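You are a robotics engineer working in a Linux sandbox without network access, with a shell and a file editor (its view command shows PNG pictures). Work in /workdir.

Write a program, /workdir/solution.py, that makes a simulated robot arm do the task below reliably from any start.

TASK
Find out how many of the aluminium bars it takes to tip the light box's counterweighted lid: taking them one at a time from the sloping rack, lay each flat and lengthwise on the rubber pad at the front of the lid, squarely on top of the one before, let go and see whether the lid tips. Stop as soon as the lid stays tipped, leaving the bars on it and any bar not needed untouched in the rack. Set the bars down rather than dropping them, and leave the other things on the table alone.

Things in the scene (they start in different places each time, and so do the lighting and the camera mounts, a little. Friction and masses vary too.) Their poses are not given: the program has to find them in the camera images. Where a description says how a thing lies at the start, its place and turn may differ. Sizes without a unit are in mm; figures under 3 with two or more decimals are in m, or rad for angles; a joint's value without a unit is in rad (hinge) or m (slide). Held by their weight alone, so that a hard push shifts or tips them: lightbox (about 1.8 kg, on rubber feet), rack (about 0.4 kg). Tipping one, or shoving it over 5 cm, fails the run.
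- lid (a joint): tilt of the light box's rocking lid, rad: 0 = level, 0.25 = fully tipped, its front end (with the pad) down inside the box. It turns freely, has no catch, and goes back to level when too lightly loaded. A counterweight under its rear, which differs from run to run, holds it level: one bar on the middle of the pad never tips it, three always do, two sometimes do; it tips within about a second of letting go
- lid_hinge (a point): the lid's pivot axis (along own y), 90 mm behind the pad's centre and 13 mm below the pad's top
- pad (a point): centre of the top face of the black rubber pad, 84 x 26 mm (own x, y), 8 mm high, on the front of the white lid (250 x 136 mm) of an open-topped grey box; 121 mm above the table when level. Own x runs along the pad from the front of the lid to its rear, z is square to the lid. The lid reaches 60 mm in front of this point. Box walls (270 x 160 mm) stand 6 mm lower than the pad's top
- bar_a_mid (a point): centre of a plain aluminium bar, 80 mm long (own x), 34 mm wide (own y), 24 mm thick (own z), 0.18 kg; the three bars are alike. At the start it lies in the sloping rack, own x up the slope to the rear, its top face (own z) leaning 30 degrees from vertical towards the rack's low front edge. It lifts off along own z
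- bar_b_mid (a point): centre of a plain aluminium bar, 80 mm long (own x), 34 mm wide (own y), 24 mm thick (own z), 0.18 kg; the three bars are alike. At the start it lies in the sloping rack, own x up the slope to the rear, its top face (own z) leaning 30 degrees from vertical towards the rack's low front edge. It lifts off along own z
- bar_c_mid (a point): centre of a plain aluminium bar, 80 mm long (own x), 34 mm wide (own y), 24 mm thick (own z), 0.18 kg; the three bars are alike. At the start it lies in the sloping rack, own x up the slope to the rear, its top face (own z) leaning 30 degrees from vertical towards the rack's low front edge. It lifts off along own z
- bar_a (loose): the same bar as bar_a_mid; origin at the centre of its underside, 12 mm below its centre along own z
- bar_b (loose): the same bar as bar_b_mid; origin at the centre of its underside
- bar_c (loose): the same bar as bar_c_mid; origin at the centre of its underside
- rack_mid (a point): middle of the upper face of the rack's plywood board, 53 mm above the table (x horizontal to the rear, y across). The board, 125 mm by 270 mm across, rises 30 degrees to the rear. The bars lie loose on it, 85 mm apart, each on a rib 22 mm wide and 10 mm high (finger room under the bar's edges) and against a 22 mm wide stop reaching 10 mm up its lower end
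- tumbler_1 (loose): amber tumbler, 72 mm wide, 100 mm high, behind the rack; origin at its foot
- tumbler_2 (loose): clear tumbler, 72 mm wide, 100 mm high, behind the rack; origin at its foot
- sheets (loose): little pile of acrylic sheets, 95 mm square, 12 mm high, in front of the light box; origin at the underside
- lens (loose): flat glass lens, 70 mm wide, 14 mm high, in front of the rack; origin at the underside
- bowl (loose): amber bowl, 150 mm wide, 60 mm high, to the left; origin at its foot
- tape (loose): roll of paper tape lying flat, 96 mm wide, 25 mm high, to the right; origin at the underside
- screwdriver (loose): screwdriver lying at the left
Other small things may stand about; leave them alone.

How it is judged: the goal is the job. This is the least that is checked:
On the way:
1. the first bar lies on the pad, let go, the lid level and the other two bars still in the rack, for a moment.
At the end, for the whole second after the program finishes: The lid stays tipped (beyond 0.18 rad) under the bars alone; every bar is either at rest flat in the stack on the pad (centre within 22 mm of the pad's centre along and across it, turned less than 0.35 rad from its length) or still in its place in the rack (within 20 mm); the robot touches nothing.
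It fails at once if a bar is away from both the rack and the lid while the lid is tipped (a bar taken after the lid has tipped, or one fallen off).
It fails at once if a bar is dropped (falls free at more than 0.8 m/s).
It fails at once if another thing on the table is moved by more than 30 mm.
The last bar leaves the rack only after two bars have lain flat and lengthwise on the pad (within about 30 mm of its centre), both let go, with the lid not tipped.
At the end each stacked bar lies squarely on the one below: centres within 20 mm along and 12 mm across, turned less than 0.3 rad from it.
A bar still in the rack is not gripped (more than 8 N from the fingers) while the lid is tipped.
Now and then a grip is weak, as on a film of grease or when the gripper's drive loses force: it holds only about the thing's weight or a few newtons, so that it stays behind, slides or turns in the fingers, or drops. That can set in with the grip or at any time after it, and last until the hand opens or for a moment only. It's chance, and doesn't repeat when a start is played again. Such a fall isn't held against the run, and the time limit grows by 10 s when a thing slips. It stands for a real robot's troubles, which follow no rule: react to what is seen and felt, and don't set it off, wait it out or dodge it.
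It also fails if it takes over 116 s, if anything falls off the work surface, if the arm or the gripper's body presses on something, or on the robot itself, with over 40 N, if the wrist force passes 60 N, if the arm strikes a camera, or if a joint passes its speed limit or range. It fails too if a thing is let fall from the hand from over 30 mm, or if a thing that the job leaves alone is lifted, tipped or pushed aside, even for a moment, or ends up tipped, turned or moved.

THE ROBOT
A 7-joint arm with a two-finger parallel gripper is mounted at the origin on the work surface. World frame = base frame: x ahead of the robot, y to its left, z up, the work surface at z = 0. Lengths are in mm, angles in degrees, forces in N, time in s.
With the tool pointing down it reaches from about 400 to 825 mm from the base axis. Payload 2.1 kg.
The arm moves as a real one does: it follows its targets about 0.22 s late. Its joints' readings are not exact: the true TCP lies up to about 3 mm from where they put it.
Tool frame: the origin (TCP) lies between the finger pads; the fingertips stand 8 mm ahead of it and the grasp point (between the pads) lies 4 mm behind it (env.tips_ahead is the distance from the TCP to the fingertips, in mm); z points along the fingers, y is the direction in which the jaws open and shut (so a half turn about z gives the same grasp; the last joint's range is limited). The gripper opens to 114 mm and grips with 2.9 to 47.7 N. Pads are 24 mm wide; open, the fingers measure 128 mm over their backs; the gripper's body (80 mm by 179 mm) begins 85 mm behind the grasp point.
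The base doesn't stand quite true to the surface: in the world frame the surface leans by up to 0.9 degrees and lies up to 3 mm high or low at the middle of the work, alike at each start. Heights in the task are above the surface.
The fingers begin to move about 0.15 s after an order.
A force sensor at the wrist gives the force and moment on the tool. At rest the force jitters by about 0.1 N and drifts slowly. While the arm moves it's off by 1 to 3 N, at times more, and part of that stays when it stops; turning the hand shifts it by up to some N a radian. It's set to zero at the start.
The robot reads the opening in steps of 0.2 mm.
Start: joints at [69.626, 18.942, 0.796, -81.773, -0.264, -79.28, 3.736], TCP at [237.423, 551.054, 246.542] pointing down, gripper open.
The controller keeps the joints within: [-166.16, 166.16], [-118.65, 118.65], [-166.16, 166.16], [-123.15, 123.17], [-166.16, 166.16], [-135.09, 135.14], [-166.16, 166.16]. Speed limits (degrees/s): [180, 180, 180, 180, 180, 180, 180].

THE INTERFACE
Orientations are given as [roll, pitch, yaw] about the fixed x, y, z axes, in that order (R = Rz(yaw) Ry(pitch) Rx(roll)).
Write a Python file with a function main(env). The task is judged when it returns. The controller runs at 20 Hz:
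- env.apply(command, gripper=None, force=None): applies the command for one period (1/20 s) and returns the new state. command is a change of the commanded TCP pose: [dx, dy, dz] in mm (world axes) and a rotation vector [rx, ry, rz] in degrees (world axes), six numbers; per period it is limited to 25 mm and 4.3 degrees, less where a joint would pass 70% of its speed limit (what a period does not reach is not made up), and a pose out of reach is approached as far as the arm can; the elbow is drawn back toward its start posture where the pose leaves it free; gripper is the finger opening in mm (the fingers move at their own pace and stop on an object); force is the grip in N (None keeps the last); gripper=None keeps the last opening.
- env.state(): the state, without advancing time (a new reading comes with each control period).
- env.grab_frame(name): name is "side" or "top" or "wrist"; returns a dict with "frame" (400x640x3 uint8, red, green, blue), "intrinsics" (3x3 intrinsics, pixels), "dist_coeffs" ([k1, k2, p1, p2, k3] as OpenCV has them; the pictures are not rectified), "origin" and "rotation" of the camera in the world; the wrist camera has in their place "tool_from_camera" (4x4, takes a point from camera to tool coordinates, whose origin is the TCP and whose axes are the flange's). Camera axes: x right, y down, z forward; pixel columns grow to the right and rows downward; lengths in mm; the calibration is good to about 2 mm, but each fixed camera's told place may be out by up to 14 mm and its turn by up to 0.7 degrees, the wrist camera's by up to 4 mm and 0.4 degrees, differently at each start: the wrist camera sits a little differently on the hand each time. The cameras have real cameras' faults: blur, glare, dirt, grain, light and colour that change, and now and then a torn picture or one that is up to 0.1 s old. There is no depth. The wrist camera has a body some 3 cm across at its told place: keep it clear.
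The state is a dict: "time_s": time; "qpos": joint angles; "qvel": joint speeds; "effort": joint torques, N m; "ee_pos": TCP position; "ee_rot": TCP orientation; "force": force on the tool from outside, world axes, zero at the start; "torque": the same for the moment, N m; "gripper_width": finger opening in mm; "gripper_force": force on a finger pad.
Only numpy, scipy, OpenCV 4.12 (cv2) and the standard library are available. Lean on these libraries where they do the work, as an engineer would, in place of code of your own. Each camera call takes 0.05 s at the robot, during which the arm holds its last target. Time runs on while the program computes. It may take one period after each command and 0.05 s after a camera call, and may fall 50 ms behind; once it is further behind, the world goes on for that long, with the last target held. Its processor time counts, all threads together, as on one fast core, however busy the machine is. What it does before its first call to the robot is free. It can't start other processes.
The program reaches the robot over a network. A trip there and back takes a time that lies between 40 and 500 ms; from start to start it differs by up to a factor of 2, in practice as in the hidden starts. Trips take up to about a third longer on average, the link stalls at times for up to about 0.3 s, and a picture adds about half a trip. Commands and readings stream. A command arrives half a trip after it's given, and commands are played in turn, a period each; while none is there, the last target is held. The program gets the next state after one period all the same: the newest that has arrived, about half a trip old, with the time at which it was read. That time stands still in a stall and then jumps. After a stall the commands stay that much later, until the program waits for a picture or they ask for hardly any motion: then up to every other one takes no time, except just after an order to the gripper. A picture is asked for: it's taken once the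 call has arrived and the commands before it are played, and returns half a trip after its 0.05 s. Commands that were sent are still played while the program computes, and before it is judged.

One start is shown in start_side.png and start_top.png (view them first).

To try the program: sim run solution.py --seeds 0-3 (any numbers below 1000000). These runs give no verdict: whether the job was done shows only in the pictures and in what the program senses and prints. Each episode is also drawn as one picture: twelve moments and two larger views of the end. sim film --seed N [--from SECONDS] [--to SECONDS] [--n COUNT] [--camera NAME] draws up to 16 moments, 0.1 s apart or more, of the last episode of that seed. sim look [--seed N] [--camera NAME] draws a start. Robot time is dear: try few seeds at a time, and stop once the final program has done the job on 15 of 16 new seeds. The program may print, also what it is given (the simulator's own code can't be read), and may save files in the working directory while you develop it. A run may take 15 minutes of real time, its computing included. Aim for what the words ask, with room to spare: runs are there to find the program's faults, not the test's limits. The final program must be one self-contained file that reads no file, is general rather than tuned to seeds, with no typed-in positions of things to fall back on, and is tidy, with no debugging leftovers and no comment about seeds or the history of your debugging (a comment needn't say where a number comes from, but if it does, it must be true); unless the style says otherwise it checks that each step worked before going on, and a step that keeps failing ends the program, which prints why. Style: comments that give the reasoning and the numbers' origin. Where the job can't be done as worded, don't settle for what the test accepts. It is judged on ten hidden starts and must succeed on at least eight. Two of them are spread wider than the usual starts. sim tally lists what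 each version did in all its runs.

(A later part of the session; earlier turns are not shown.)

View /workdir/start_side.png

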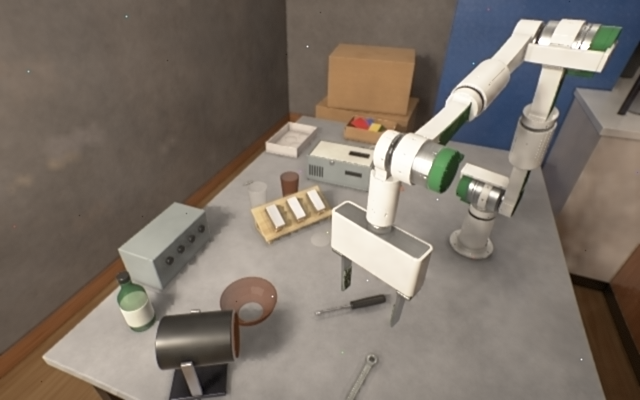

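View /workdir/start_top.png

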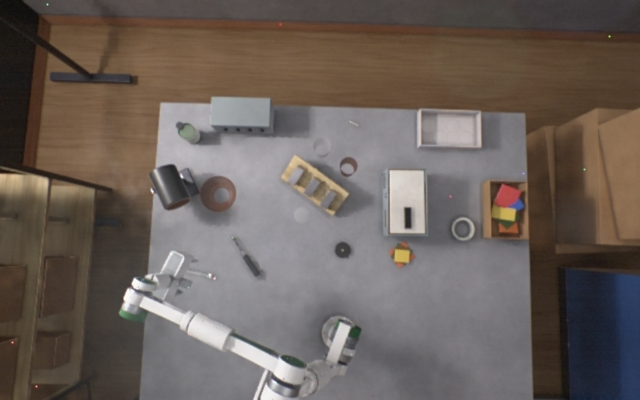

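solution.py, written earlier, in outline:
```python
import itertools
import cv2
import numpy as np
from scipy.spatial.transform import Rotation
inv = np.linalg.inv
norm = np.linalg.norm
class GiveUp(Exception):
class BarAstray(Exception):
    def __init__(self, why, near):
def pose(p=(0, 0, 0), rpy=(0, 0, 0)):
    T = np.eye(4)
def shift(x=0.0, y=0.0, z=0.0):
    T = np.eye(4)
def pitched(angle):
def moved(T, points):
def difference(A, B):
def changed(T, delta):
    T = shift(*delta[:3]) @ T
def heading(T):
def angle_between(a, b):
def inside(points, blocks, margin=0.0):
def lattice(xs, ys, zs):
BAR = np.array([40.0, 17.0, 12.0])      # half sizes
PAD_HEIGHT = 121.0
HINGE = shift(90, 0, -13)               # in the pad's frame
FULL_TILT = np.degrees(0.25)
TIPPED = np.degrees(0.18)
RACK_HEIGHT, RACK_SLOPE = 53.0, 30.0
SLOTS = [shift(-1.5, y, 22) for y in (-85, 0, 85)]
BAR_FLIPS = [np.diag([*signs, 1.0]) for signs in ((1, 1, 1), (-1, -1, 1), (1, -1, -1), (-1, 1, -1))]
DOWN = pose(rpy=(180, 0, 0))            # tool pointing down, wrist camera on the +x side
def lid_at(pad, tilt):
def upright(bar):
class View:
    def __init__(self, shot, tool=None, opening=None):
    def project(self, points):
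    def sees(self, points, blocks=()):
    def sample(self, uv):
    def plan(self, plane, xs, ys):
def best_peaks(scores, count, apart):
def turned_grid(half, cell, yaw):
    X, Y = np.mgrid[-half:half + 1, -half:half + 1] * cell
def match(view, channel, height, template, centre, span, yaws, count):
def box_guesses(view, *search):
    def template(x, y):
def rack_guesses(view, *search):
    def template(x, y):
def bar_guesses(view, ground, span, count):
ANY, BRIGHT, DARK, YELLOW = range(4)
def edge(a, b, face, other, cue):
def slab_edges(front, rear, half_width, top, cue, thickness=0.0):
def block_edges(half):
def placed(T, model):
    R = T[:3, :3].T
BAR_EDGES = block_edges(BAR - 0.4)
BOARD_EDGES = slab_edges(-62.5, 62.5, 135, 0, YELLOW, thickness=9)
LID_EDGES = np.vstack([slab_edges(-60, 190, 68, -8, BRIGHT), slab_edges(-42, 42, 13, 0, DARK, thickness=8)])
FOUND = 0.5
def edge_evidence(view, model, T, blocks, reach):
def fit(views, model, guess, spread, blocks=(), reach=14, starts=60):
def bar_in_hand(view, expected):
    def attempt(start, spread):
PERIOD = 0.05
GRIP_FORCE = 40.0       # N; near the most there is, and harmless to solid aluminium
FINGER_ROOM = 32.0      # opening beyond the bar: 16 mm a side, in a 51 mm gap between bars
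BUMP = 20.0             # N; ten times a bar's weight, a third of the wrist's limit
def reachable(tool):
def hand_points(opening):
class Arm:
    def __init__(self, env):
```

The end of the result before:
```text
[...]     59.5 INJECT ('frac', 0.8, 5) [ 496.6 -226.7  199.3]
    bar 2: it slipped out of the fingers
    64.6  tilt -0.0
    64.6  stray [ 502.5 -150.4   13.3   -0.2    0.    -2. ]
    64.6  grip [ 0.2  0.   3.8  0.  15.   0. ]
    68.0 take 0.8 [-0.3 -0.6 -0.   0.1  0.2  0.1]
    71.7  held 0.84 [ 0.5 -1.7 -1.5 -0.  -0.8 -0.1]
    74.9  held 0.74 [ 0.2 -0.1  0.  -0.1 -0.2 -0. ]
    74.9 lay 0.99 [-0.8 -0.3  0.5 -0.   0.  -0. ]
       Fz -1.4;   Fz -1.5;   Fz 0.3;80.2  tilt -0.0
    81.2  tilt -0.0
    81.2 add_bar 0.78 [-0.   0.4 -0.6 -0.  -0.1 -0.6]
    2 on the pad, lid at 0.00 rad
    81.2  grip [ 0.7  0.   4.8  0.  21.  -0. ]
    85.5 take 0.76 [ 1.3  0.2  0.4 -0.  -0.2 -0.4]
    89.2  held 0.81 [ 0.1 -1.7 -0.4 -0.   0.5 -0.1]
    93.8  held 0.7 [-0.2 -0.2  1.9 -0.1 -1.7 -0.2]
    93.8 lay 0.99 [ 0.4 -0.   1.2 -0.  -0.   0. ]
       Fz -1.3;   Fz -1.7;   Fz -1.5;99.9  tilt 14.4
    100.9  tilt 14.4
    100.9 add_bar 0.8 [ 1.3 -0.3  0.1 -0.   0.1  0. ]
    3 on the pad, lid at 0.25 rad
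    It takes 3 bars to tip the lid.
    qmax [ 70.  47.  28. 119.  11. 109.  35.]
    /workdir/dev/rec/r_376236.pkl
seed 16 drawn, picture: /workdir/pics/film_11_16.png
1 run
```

```bash
cd /workdir/dev; cat > mont.py <<'E'
import pickle,sys,cv2,numpy as np
d=pickle.load(open(sys.argv[1],'rb')); idx=eval(sys.argv[2]); print(len(d['views']),[s[0] for s in d['search']])
I=[]
for i in idx:
    n,f,s=d['views'][i]; im=f['frame'][...,::-1].copy(); cv2.putText(im,f"{i} t={s['time_s']:.1f}",(5,20),0,.6,(0,0,255),2); I.append(im)
while len(I)%3: I.append(I[0]*0)
cv2.imwrite(sys.argv[3] if len(sys.argv)>3 else '../m.png',np.vstack([np.hstack(I[i:i+3]) for i in range(0,len(I),3)]))
E
python3 mont.py rec/r_929050.pkl "range(4,13)"; python3 mont.py rec/r_376236.pkl "[5,6,7,8,9,10,17,18,19]" ../m2.png
```

View /workdir/m.png

View /workdir/m2.png

```text
25 [7, 10, 12, 15, 17, 20, 22, 25]
29 [7, 10, 19]
```

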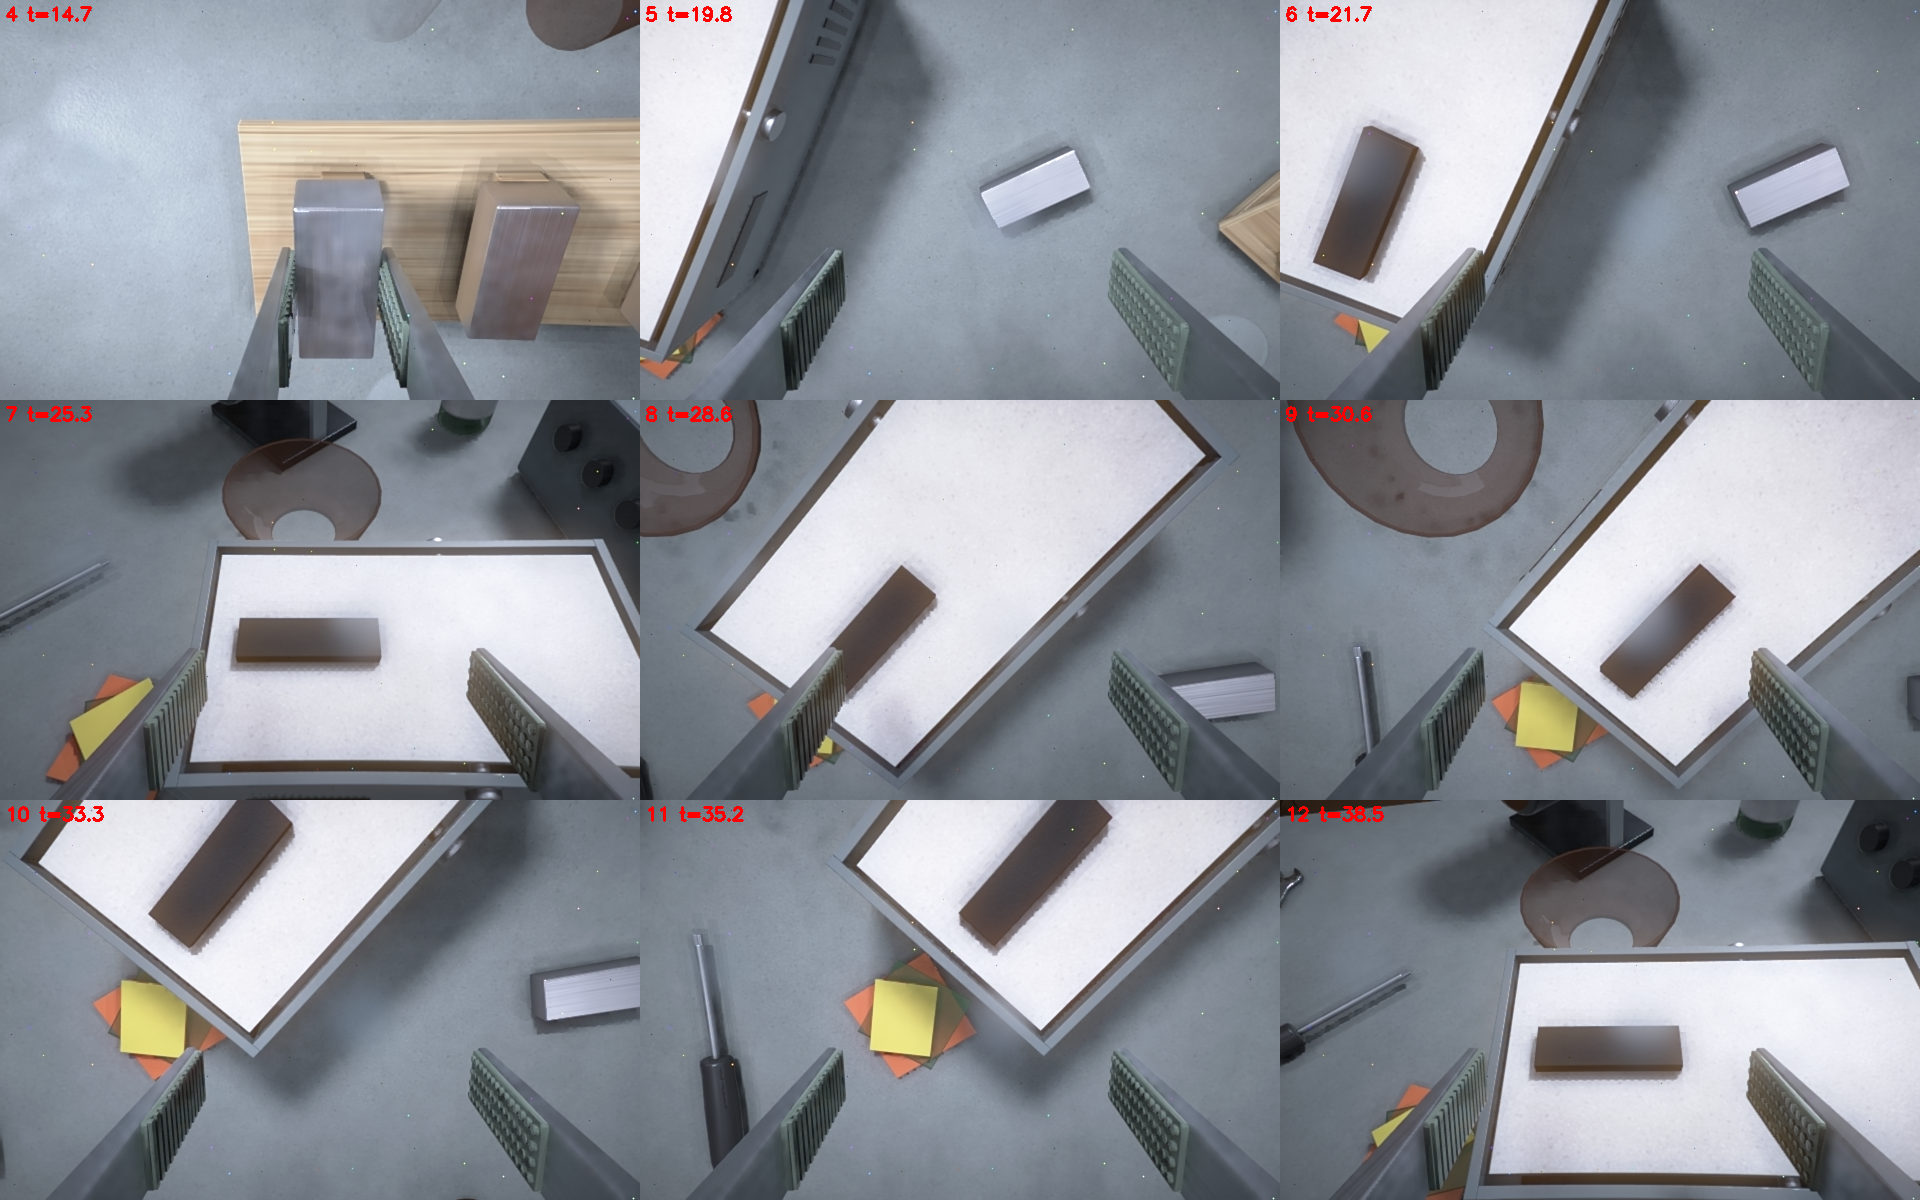

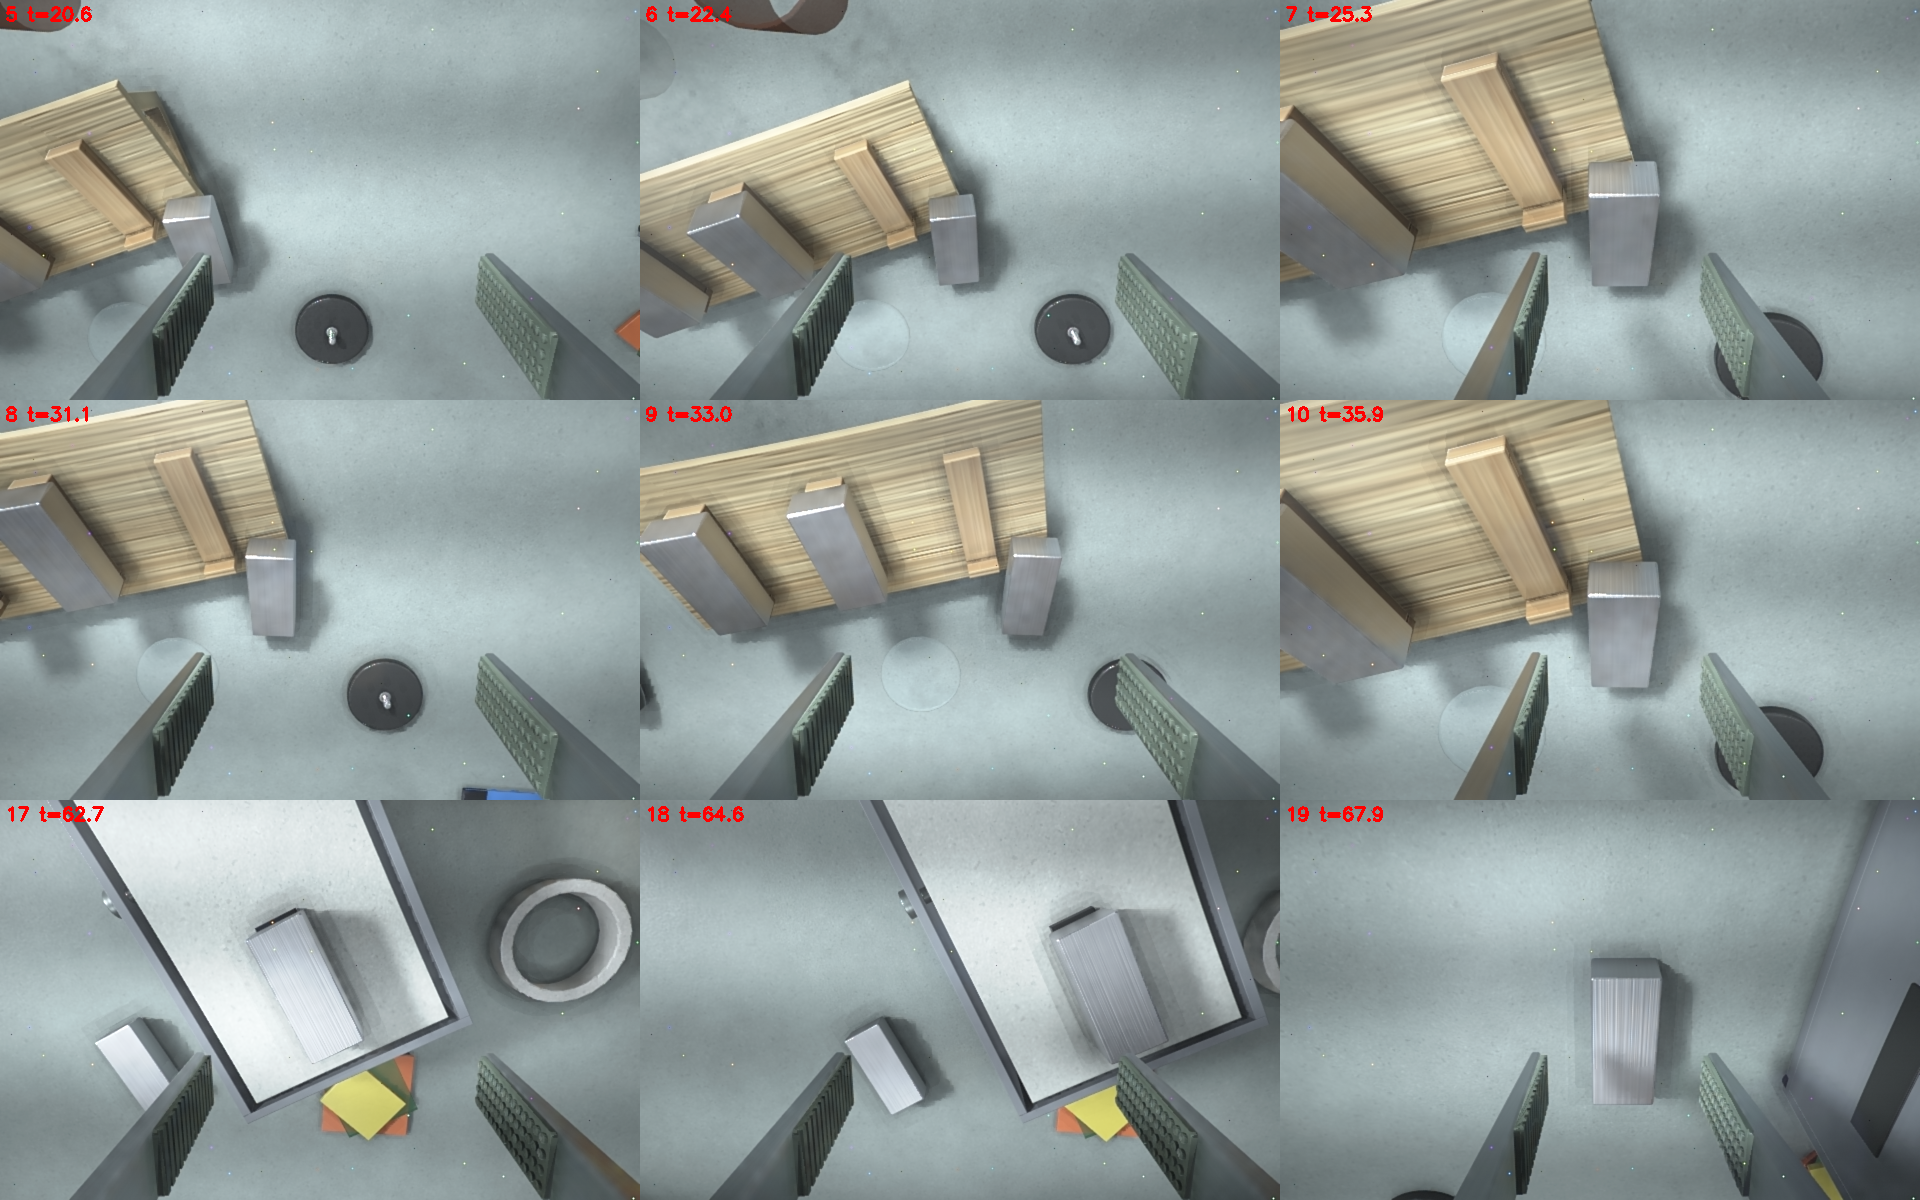

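```bash
cd /workdir/dev; cat > ts.py <<'E'
import sys,pickle,time; sys.path.insert(0,'..')
import solution as S
from solution import *
np.set_printoptions(precision=1,suppress=True,linewidth=170)
def c(T): return np.r_[T[:3,3],Rotation.from_matrix(T[:3,:3]).as_euler('xyz',degrees=True)]
def V(r): return View(r[1],pose(r[2]['ee_pos'],r[2]['ee_rot']),r[2]['gripper_width'])
f0=S.fit; R=[]
def f(*a,**k):
    r=f0(*a,**k); R.append((r[1],c(r[0]),c(a[2]))); return r
S.fit=f
if __name__=='__main__':
  for fn in sys.argv[1:]:
    d=pickle.load(open(fn,'rb'))
    for n,centre,last,pad,rack,tilt,racked,stack in d['search']:
        j=Job.__new__(Job); j.pad,j.rack,j.tilt,j.racked,j.stack=pad,rack,tilt,racked,stack
        R.clear(); t=time.time(); b=j.stray_bar([V(r) for r in d['views'][n-2:n]],centre,last)
        print(fn,n,centre[:2,3],None if b is None else c(b),len(R),round(time.time()-t,1))
        seen=[]
        for r in sorted(R,key=lambda r:-r[0]):
            if all(norm(r[1][:3]-s)>12 for s in seen) and len(seen)<4: seen.append(r[1][:3]); print('     ',round(r[0],2),r[1],r[2])
E
python3 ts.py rec/r_929050.pkl rec/r_376236.pkl; python3 -c "
import pickle,numpy as np
np.set_printoptions(precision=1,suppress=True)
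for s,c,k in pickle.load(open('rec/r_376236.pkl','rb'))['log']:
    if 26.2<s['time_s']<29: print(s['time_s'],s['ee_pos'],s['force'],round(s['gripper_width'],1),round(s['gripper_force'],1),k)"
```

```text
rec/r_929050.pkl 7 [562.6 135.3] [543.8 304.4 142.1  96.7  -0.4 -13.3] 30 0.6
      0.71 [579.7  44.1   7.9   0.4  -0.2 129.8] [579.8  44.2   8.2   0.4  -0.3 129.8]
      0.69 [543.8 304.4 142.1  96.7  -0.4 -13.3] [543.3 305.4 140.6  98.3   0.  -13.3]
      0.52 [535.9 307.6 127.1  -8.4   4.  -11.7] [539.  306.4 132.2   0.3   0.4 -12.8]
      0.5 [579.2  45.2  20.7  89.5   3.3 130.4] [582.2  53.6  20.9  90.    0.  127.5]
rec/r_929050.pkl 10 [543.7 304.4] None 38 0.7
      0.51 [530.5 317.6 122.1 -10.7   4.6 -13.2] [535.2 324.2 132.5   5.2   5.8 -14.4]
      0.5 [519.7 373.8 102.1  -2.3   1.4 -12.8] [528.5 373.7 122.9  -0.7   0.2 -12.9]
      0.49 [533.5 322.5 136.2  64.8  -2.7 -11.6] [536.3 322.9 133.3  72.5  -0.5 -12.4]
      0.45 [528.5 373.7 122.9  -0.7   0.2 -12.9] [535.2 370.9 132.7   0.3   0.4 -12.8]
rec/r_929050.pkl 12 [465.2 260.5] None 38 0.7
      0.62 [527.6 321.  124.4 105.2   2.  -12.8] [524.7 318.6 135.1 103.    2.6 -13.1]
      0.62 [525.9 314.5 114.2 -11.3  -1.1 -13.1] [526.  314.5 114.5 -11.3  -1.5 -13.1]
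      0.5 [523.  313.5 141.6  88.4   6.2 -12.2] [523.1 313.4 141.6  88.4   5.8 -12.2]
      0.49 [526.2 351.2 132.1   2.2  -0.7 167.1] [530.4 349.4 137.6  -0.3  -0.4 161.2]
rec/r_929050.pkl 15 [535.8 310.6] None 38 0.7
      0.53 [529.5 316.3 123.9 -21.7   5.3 -13.6] [530.3 318.4 124.7 -11.8   2.9 -13. ]
      0.45 [527.4 374.7 121.9  -0.5  -0.3 -12.8] [533.3 371.3 132.7   0.3   0.4 -12.8]
      0.44 [539.4 327.9 140.5  78.1   0.9 -13.7] [540.9 332.6 142.4  90.3   0.4 -12.8]
      0.42 [512.8 291.9 133.9  -1.1   8.  -14.2] [512.1 296.1 137.3   0.3   0.4 -12.8]
rec/r_929050.pkl 17 [457.9 265.5] [524.  326.  138.7  95.8   5.7 -13.6] 38 0.7
      0.73 [526.7 320.  104.6  16.5   0.  -12.9] [528.6 322.4 123.5   8.4  -4.  -12.2]
      0.56 [534.1 316.1 133.4 102.5   2.5 -12.9] [534.2 316.1 133.4 102.5   2.1 -12.9]
      0.55 [524.  326.  138.7  95.8   5.7 -13.6] [522.7 324.4 142.5  90.3   0.4 -12.8]
      0.54 [516.7 352.2 106.6   1.2   3.1 166.7] [517.9 352.7 120.5   0.6   1.3 167.1]
rec/r_929050.pkl 20 [524.  325.9] [532.5 322.7 137.1  86.4   2.4 -13.2] 38 0.7
      0.68 [532.8 323.6 113.7  15.1   2.6 -13.3] [533.2 325.  116.6  19.5   4.2 -14.2]
      0.56 [532.8 327.5 135.6  73.3   2.7 -13.6] [536.7 333.6 144.1  83.6   1.6 -13.2]
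      0.49 [519.9 374.1 102.8  -2.8   1.9 -12.7] [527.  376.3 123.6   0.5  -0.2 -12.7]
      0.42 [527.  376.3 123.6   0.5  -0.2 -12.7] [531.8 373.7 132.7   0.3   0.4 -12.8]
rec/r_929050.pkl 22 [447.6 278.4] [521.9 327.5 139.5  93.4   4.6 -13.5] 38 0.7
      0.76 [526.5 319.8 105.1  15.1   0.5 -12.7] [529.9 322.2 121.4   6.5   1.9 -13. ]
      0.61 [526.6 316.7 122.1  -3.6   1.1 -12.8] [528.2 312.9 137.3   0.3   0.4 -12.8]
      0.6 [525.  319.1 134.7  99.5   1.1 -12.8] [530.  315.9 133.5  92.1   2.2 -12.8]
      0.5 [487.3 243.  127.8 -10.    1.3 -13.1] [481.  241.3 124.1   3.5   0.8 -12.8]
rec/r_929050.pkl 25 [521.9 326.6] [531.7 321.5 135.1  86.7   0.7 -12.8] 38 0.7
      0.53 [531.7 321.5 135.1  86.7   0.7 -12.8] [531.7 321.7 135.6  87.    1.1 -13. ]
      0.49 [530.5 315.5 120.7 -21.2  -1.7 -11.9] [531.  318.9 126.9 -12.8  -5.7 -11.2]
      0.43 [544.3 320.1 140.   88.7   2.9 -13.4] [546.5 321.1 142.3  90.3   0.4 -12.8]
      0.42 [518.2 290.2 133.1  -4.7   2.4 -13. ] [523.9 285.2 137.2   0.3   0.4 -12.8]
rec/r_376236.pkl 7 [468.8  47.6] [ 418.3  104.2   34.    -3.1   29.1 -171. ] 25 0.5
      0.84 [ 418.3  104.2   34.    -3.1   29.1 -171. ] [ 422.   105.7   40.3  -10.2   28.  -174.9]
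      0.54 [ 434.3  106.8   42.6   -1.9   24.7 -170.2] [ 440.1  107.7   45.7   -3.8   31.6 -172. ]
      0.48 [459.4 170.1  57.5  11.6 -29.8  25.2] [460.5 163.7  69.6   1.1 -29.7  24.7]
      0.47 [460.5 163.7  69.6   1.1 -29.7  24.7] [455.7 157.7  74.7   0.3 -29.7  25.5]
rec/r_376236.pkl 10 [415.8 101.3] [ 412.4  105.7   30.3   -1.8   27.8 -169.3] 21 0.5
      0.69 [ 412.4  105.7   30.3   -1.8   27.8 -169.3] [ 412.4  105.7   30.5   -1.5   27.9 -169.2]
      0.41 [ 394.6  101.7   14.2    1.9   -7.  -168.9] [ 399.3  101.4   16.1    0.     0.  -172.3]
      0.41 [379.7 165.4  20.8 -30.3  -8.3 113.1] [379.8 166.   19.8 -28.1  -8.9 113.4]
      0.31 [353.9 199.5  19.7 100.2   0.3 114.8] [356.8 200.1  21.1  90.    0.  115.7]
rec/r_376236.pkl 19 [ 509.9 -298.4] [ 502.5 -150.4   13.3   -0.2    0.1   -2. ] 35 0.7
      0.86 [ 502.5 -150.4   13.3   -0.2    0.1   -2. ] [ 503.5 -151.    15.2    0.     0.    -0.3]
      0.62 [ 516.1 -330.6  137.1    1.4    0.6   -4.9] [ 516.8 -333.7  143.8    0.2   -0.9   -3.9]
      0.56 [ 522.5 -332.4  151.4   -3.3    2.1   -3.7] [ 521.5 -334.3  159.6    0.2    0.5   -4.4]
      0.49 [ 504.6 -154.9   30.   111.5   -1.5   -3.5] [ 505.9 -154.7   20.2   90.     0.    -0.3]
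26.2167 [419.  103.1  62.6] [-0.8  0.1  0.3] 66.0 0.0 {}
26.2833 [418.6 103.3  57.4] [-0.7 -0.3  0.4] 66.0 0.0 {}
26.3333 [418.8 103.3  55.4] [-0.1  0.2 15.1] 66.0 6.5 {}
26.3833 [418.8 103.3  54.5] [-3.6 -0.3 28.2] 66.0 13.0 {}
26.4333 [419.7 102.   51.3] [-1.4 -0.2  0. ] 66.0 0.1 {}
26.4833 [417.9 102.5  46.5] [-0.9 -0.5  0.1] 66.0 0.2 {}
26.5333 [416.5 102.7  44. ] [-0.9  0.2 -0.2] 66.0 0.0 {}
26.5833 [417.1 103.1  42.5] [-1.2  0.4  0.6] 66.0 0.5 {}
26.6333 [416.7 103.3  41.7] [-1.5  0.2  0.6] 66.0 0.2 {}
26.6833 [416.6 103.5  41.2] [-1.4  0.1  0.6] 66.0 0.2 {'gripper': 0, 'force': 40.0}
26.725 [416.5 103.7  41. ] [-1.1 -0.   0.3] 66.0 0.2 {}
26.7833 [416.4 103.8  40.8] [-1.1  0.1  0.6] 66.0 0.2 {}
26.8167 [416.4 103.9  40.8] [-1.   0.1  0.6] 66.0 0.2 {}
26.8917 [416.5 103.9  40.7] [-1.2 -0.1  1. ] 66.0 0.5 {}
26.9333 [416.5 103.9  40.7] [-1.6 -0.1  0.9] 66.0 0.6 {}
26.975 [416.6 103.9  40.6] [-1.6 -0.2  1.3] 66.0 0.6 {}
27.025 [416.6 103.9  40.6] [-1.8 -0.2  1.2] 66.0 0.8 {}
27.0833 [416.7 104.6  40.5] [-1.6  0.3  0.2] 62.3 0.4 {}
27.1333 [416.9 105.5  40.5] [-1.2  0.3  0.4] 56.6 0.2 {}
27.1833 [417.3 106.3  40.4] [-1.5  0.8  0.3] 50.3 0.1 {}
27.2417 [418.6 105.9  40.4] [-1.2 -0.2  0.4] 42.6 0.1 {}
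27.2917 [419.3 105.   40.4] [-1.5 -0.4  0.1] 35.9 0.3 {}
27.3333 [419.1 104.4  40.4] [-1.2  0.  -0.3] 33.7 39.9 {}
27.375 [419.1 104.4  40.3] [-0.8  0.7 -0.1] 33.7 39.9 {}
27.425 [418.8 104.3  40.3] [-0.5  0.1 -0.4] 33.7 39.9 {}
27.4833 [418.3 104.4  40.3] [-0.3  0.2 -0.8] 33.7 39.9 {}
27.5333 [418.  104.4  40.4] [-0.4  0.4 -0.9] 33.9 19.5 {}
27.5833 [417.7 104.3  40.3] [-0.7  0.4 -0.8] 33.9 13.5 {}
27.6167 [417.7 104.3  40.3] [-0.6  0.4 -0.8] 33.9 13.0 {}
27.6833 [417.5 104.2  40.3] [-0.7  0.4 -0.9] 33.9 12.9 {}
27.725 [417.3 104.2  40.2] [-0.4  0.5 -0.8] 33.9 12.9 {}
27.7667 [417.3 104.2  40.2] [-0.5  0.6 -1.1] 33.9 12.9 {}
27.8333 [417.1 104.2  40.3] [-0.6  0.6 -1. ] 33.9 12.9 {}
27.8833 [416.8 104.1  40.3] [-0.4  0.5 -0.9] 33.9 12.9 {}
27.9333 [416.1 104.   40.3] [-0.5  0.5 -1.1] 33.9 12.9 {}
27.975 [415.2 103.8  40.7] [-1.1  0.7 -1.7] 33.9 12.9 {}
28.025 [414.8 103.7  42.4] [-1.4  0.4 -1.7] 33.9 12.9 {}
28.0833 [415.2 103.7  45.6] [-0.8  0.3 -1.9] 33.9 12.9 {}
28.1333 [415.7 103.7  49. ] [-1.  -0.  -1.9] 33.7 12.9 {}
28.1833 [416.1 103.9  52.8] [-1.4  0.  -1. ] 33.2 12.9 {}
28.225 [416.4 103.9  56. ] [-1.1  0.8  1.1] 30.7 3.8 {}
28.2833 [415.8 101.3  60.7] [-1.  -0.5  0.6] 15.0 0.7 {}
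28.3333 [416.2 100.   64. ] [-1.4 -1.7  3.6] 5.3 2.7 {}
28.3833 [417.7  98.7  66.4] [-0.8 -1.1  0.5] 1.8 0.3 {}
28.4333 [419.6 102.   67.7] [-0.3  0.2 -0.1] 0.7 0.0 {}
28.4833 [418.6 105.7  68.7] [-1.5 -0.4  0.6] 0.5 0.0 {}
28.5333 [417.6 108.2  69.3] [-1.8  3.1  0.4] 0.5 0.0 {}
28.5833 [417.7 106.9  69.8] [-1.1  0.6 -0. ] 0.5 0.0 {}
28.6167 [417.7 106.2  70. ] [-0.9  0.   0. ] 0.5 0.0 {}
28.6833 [417.6 105.5  70.5] [-1.1  0.2 -0. ] 0.5 0.0 {}
28.7333 [417.3 105.7  71.5] [-0.6  0.2  0.3] 0.5 0.0 {}
28.7833 [417.2 105.8  73.2] [-0.7  0.3  0.2] 0.5 0.0 {}
28.8333 [417.2 105.9  75.6] [-1.   0.5 -0.3] 0.5 0.0 {'gripper': 114}
28.875 [417.2 105.9  78.1] [-1.   0.3 -0.3] 0.5 0.0 {}
28.9333 [417.3 105.8  81.9] [-0.6  0.1  0. ] 0.5 0.0 {}
28.975 [417.4 105.8  84.7] [-0.9  0.3 -0.1] 0.5 0.0 {}
```

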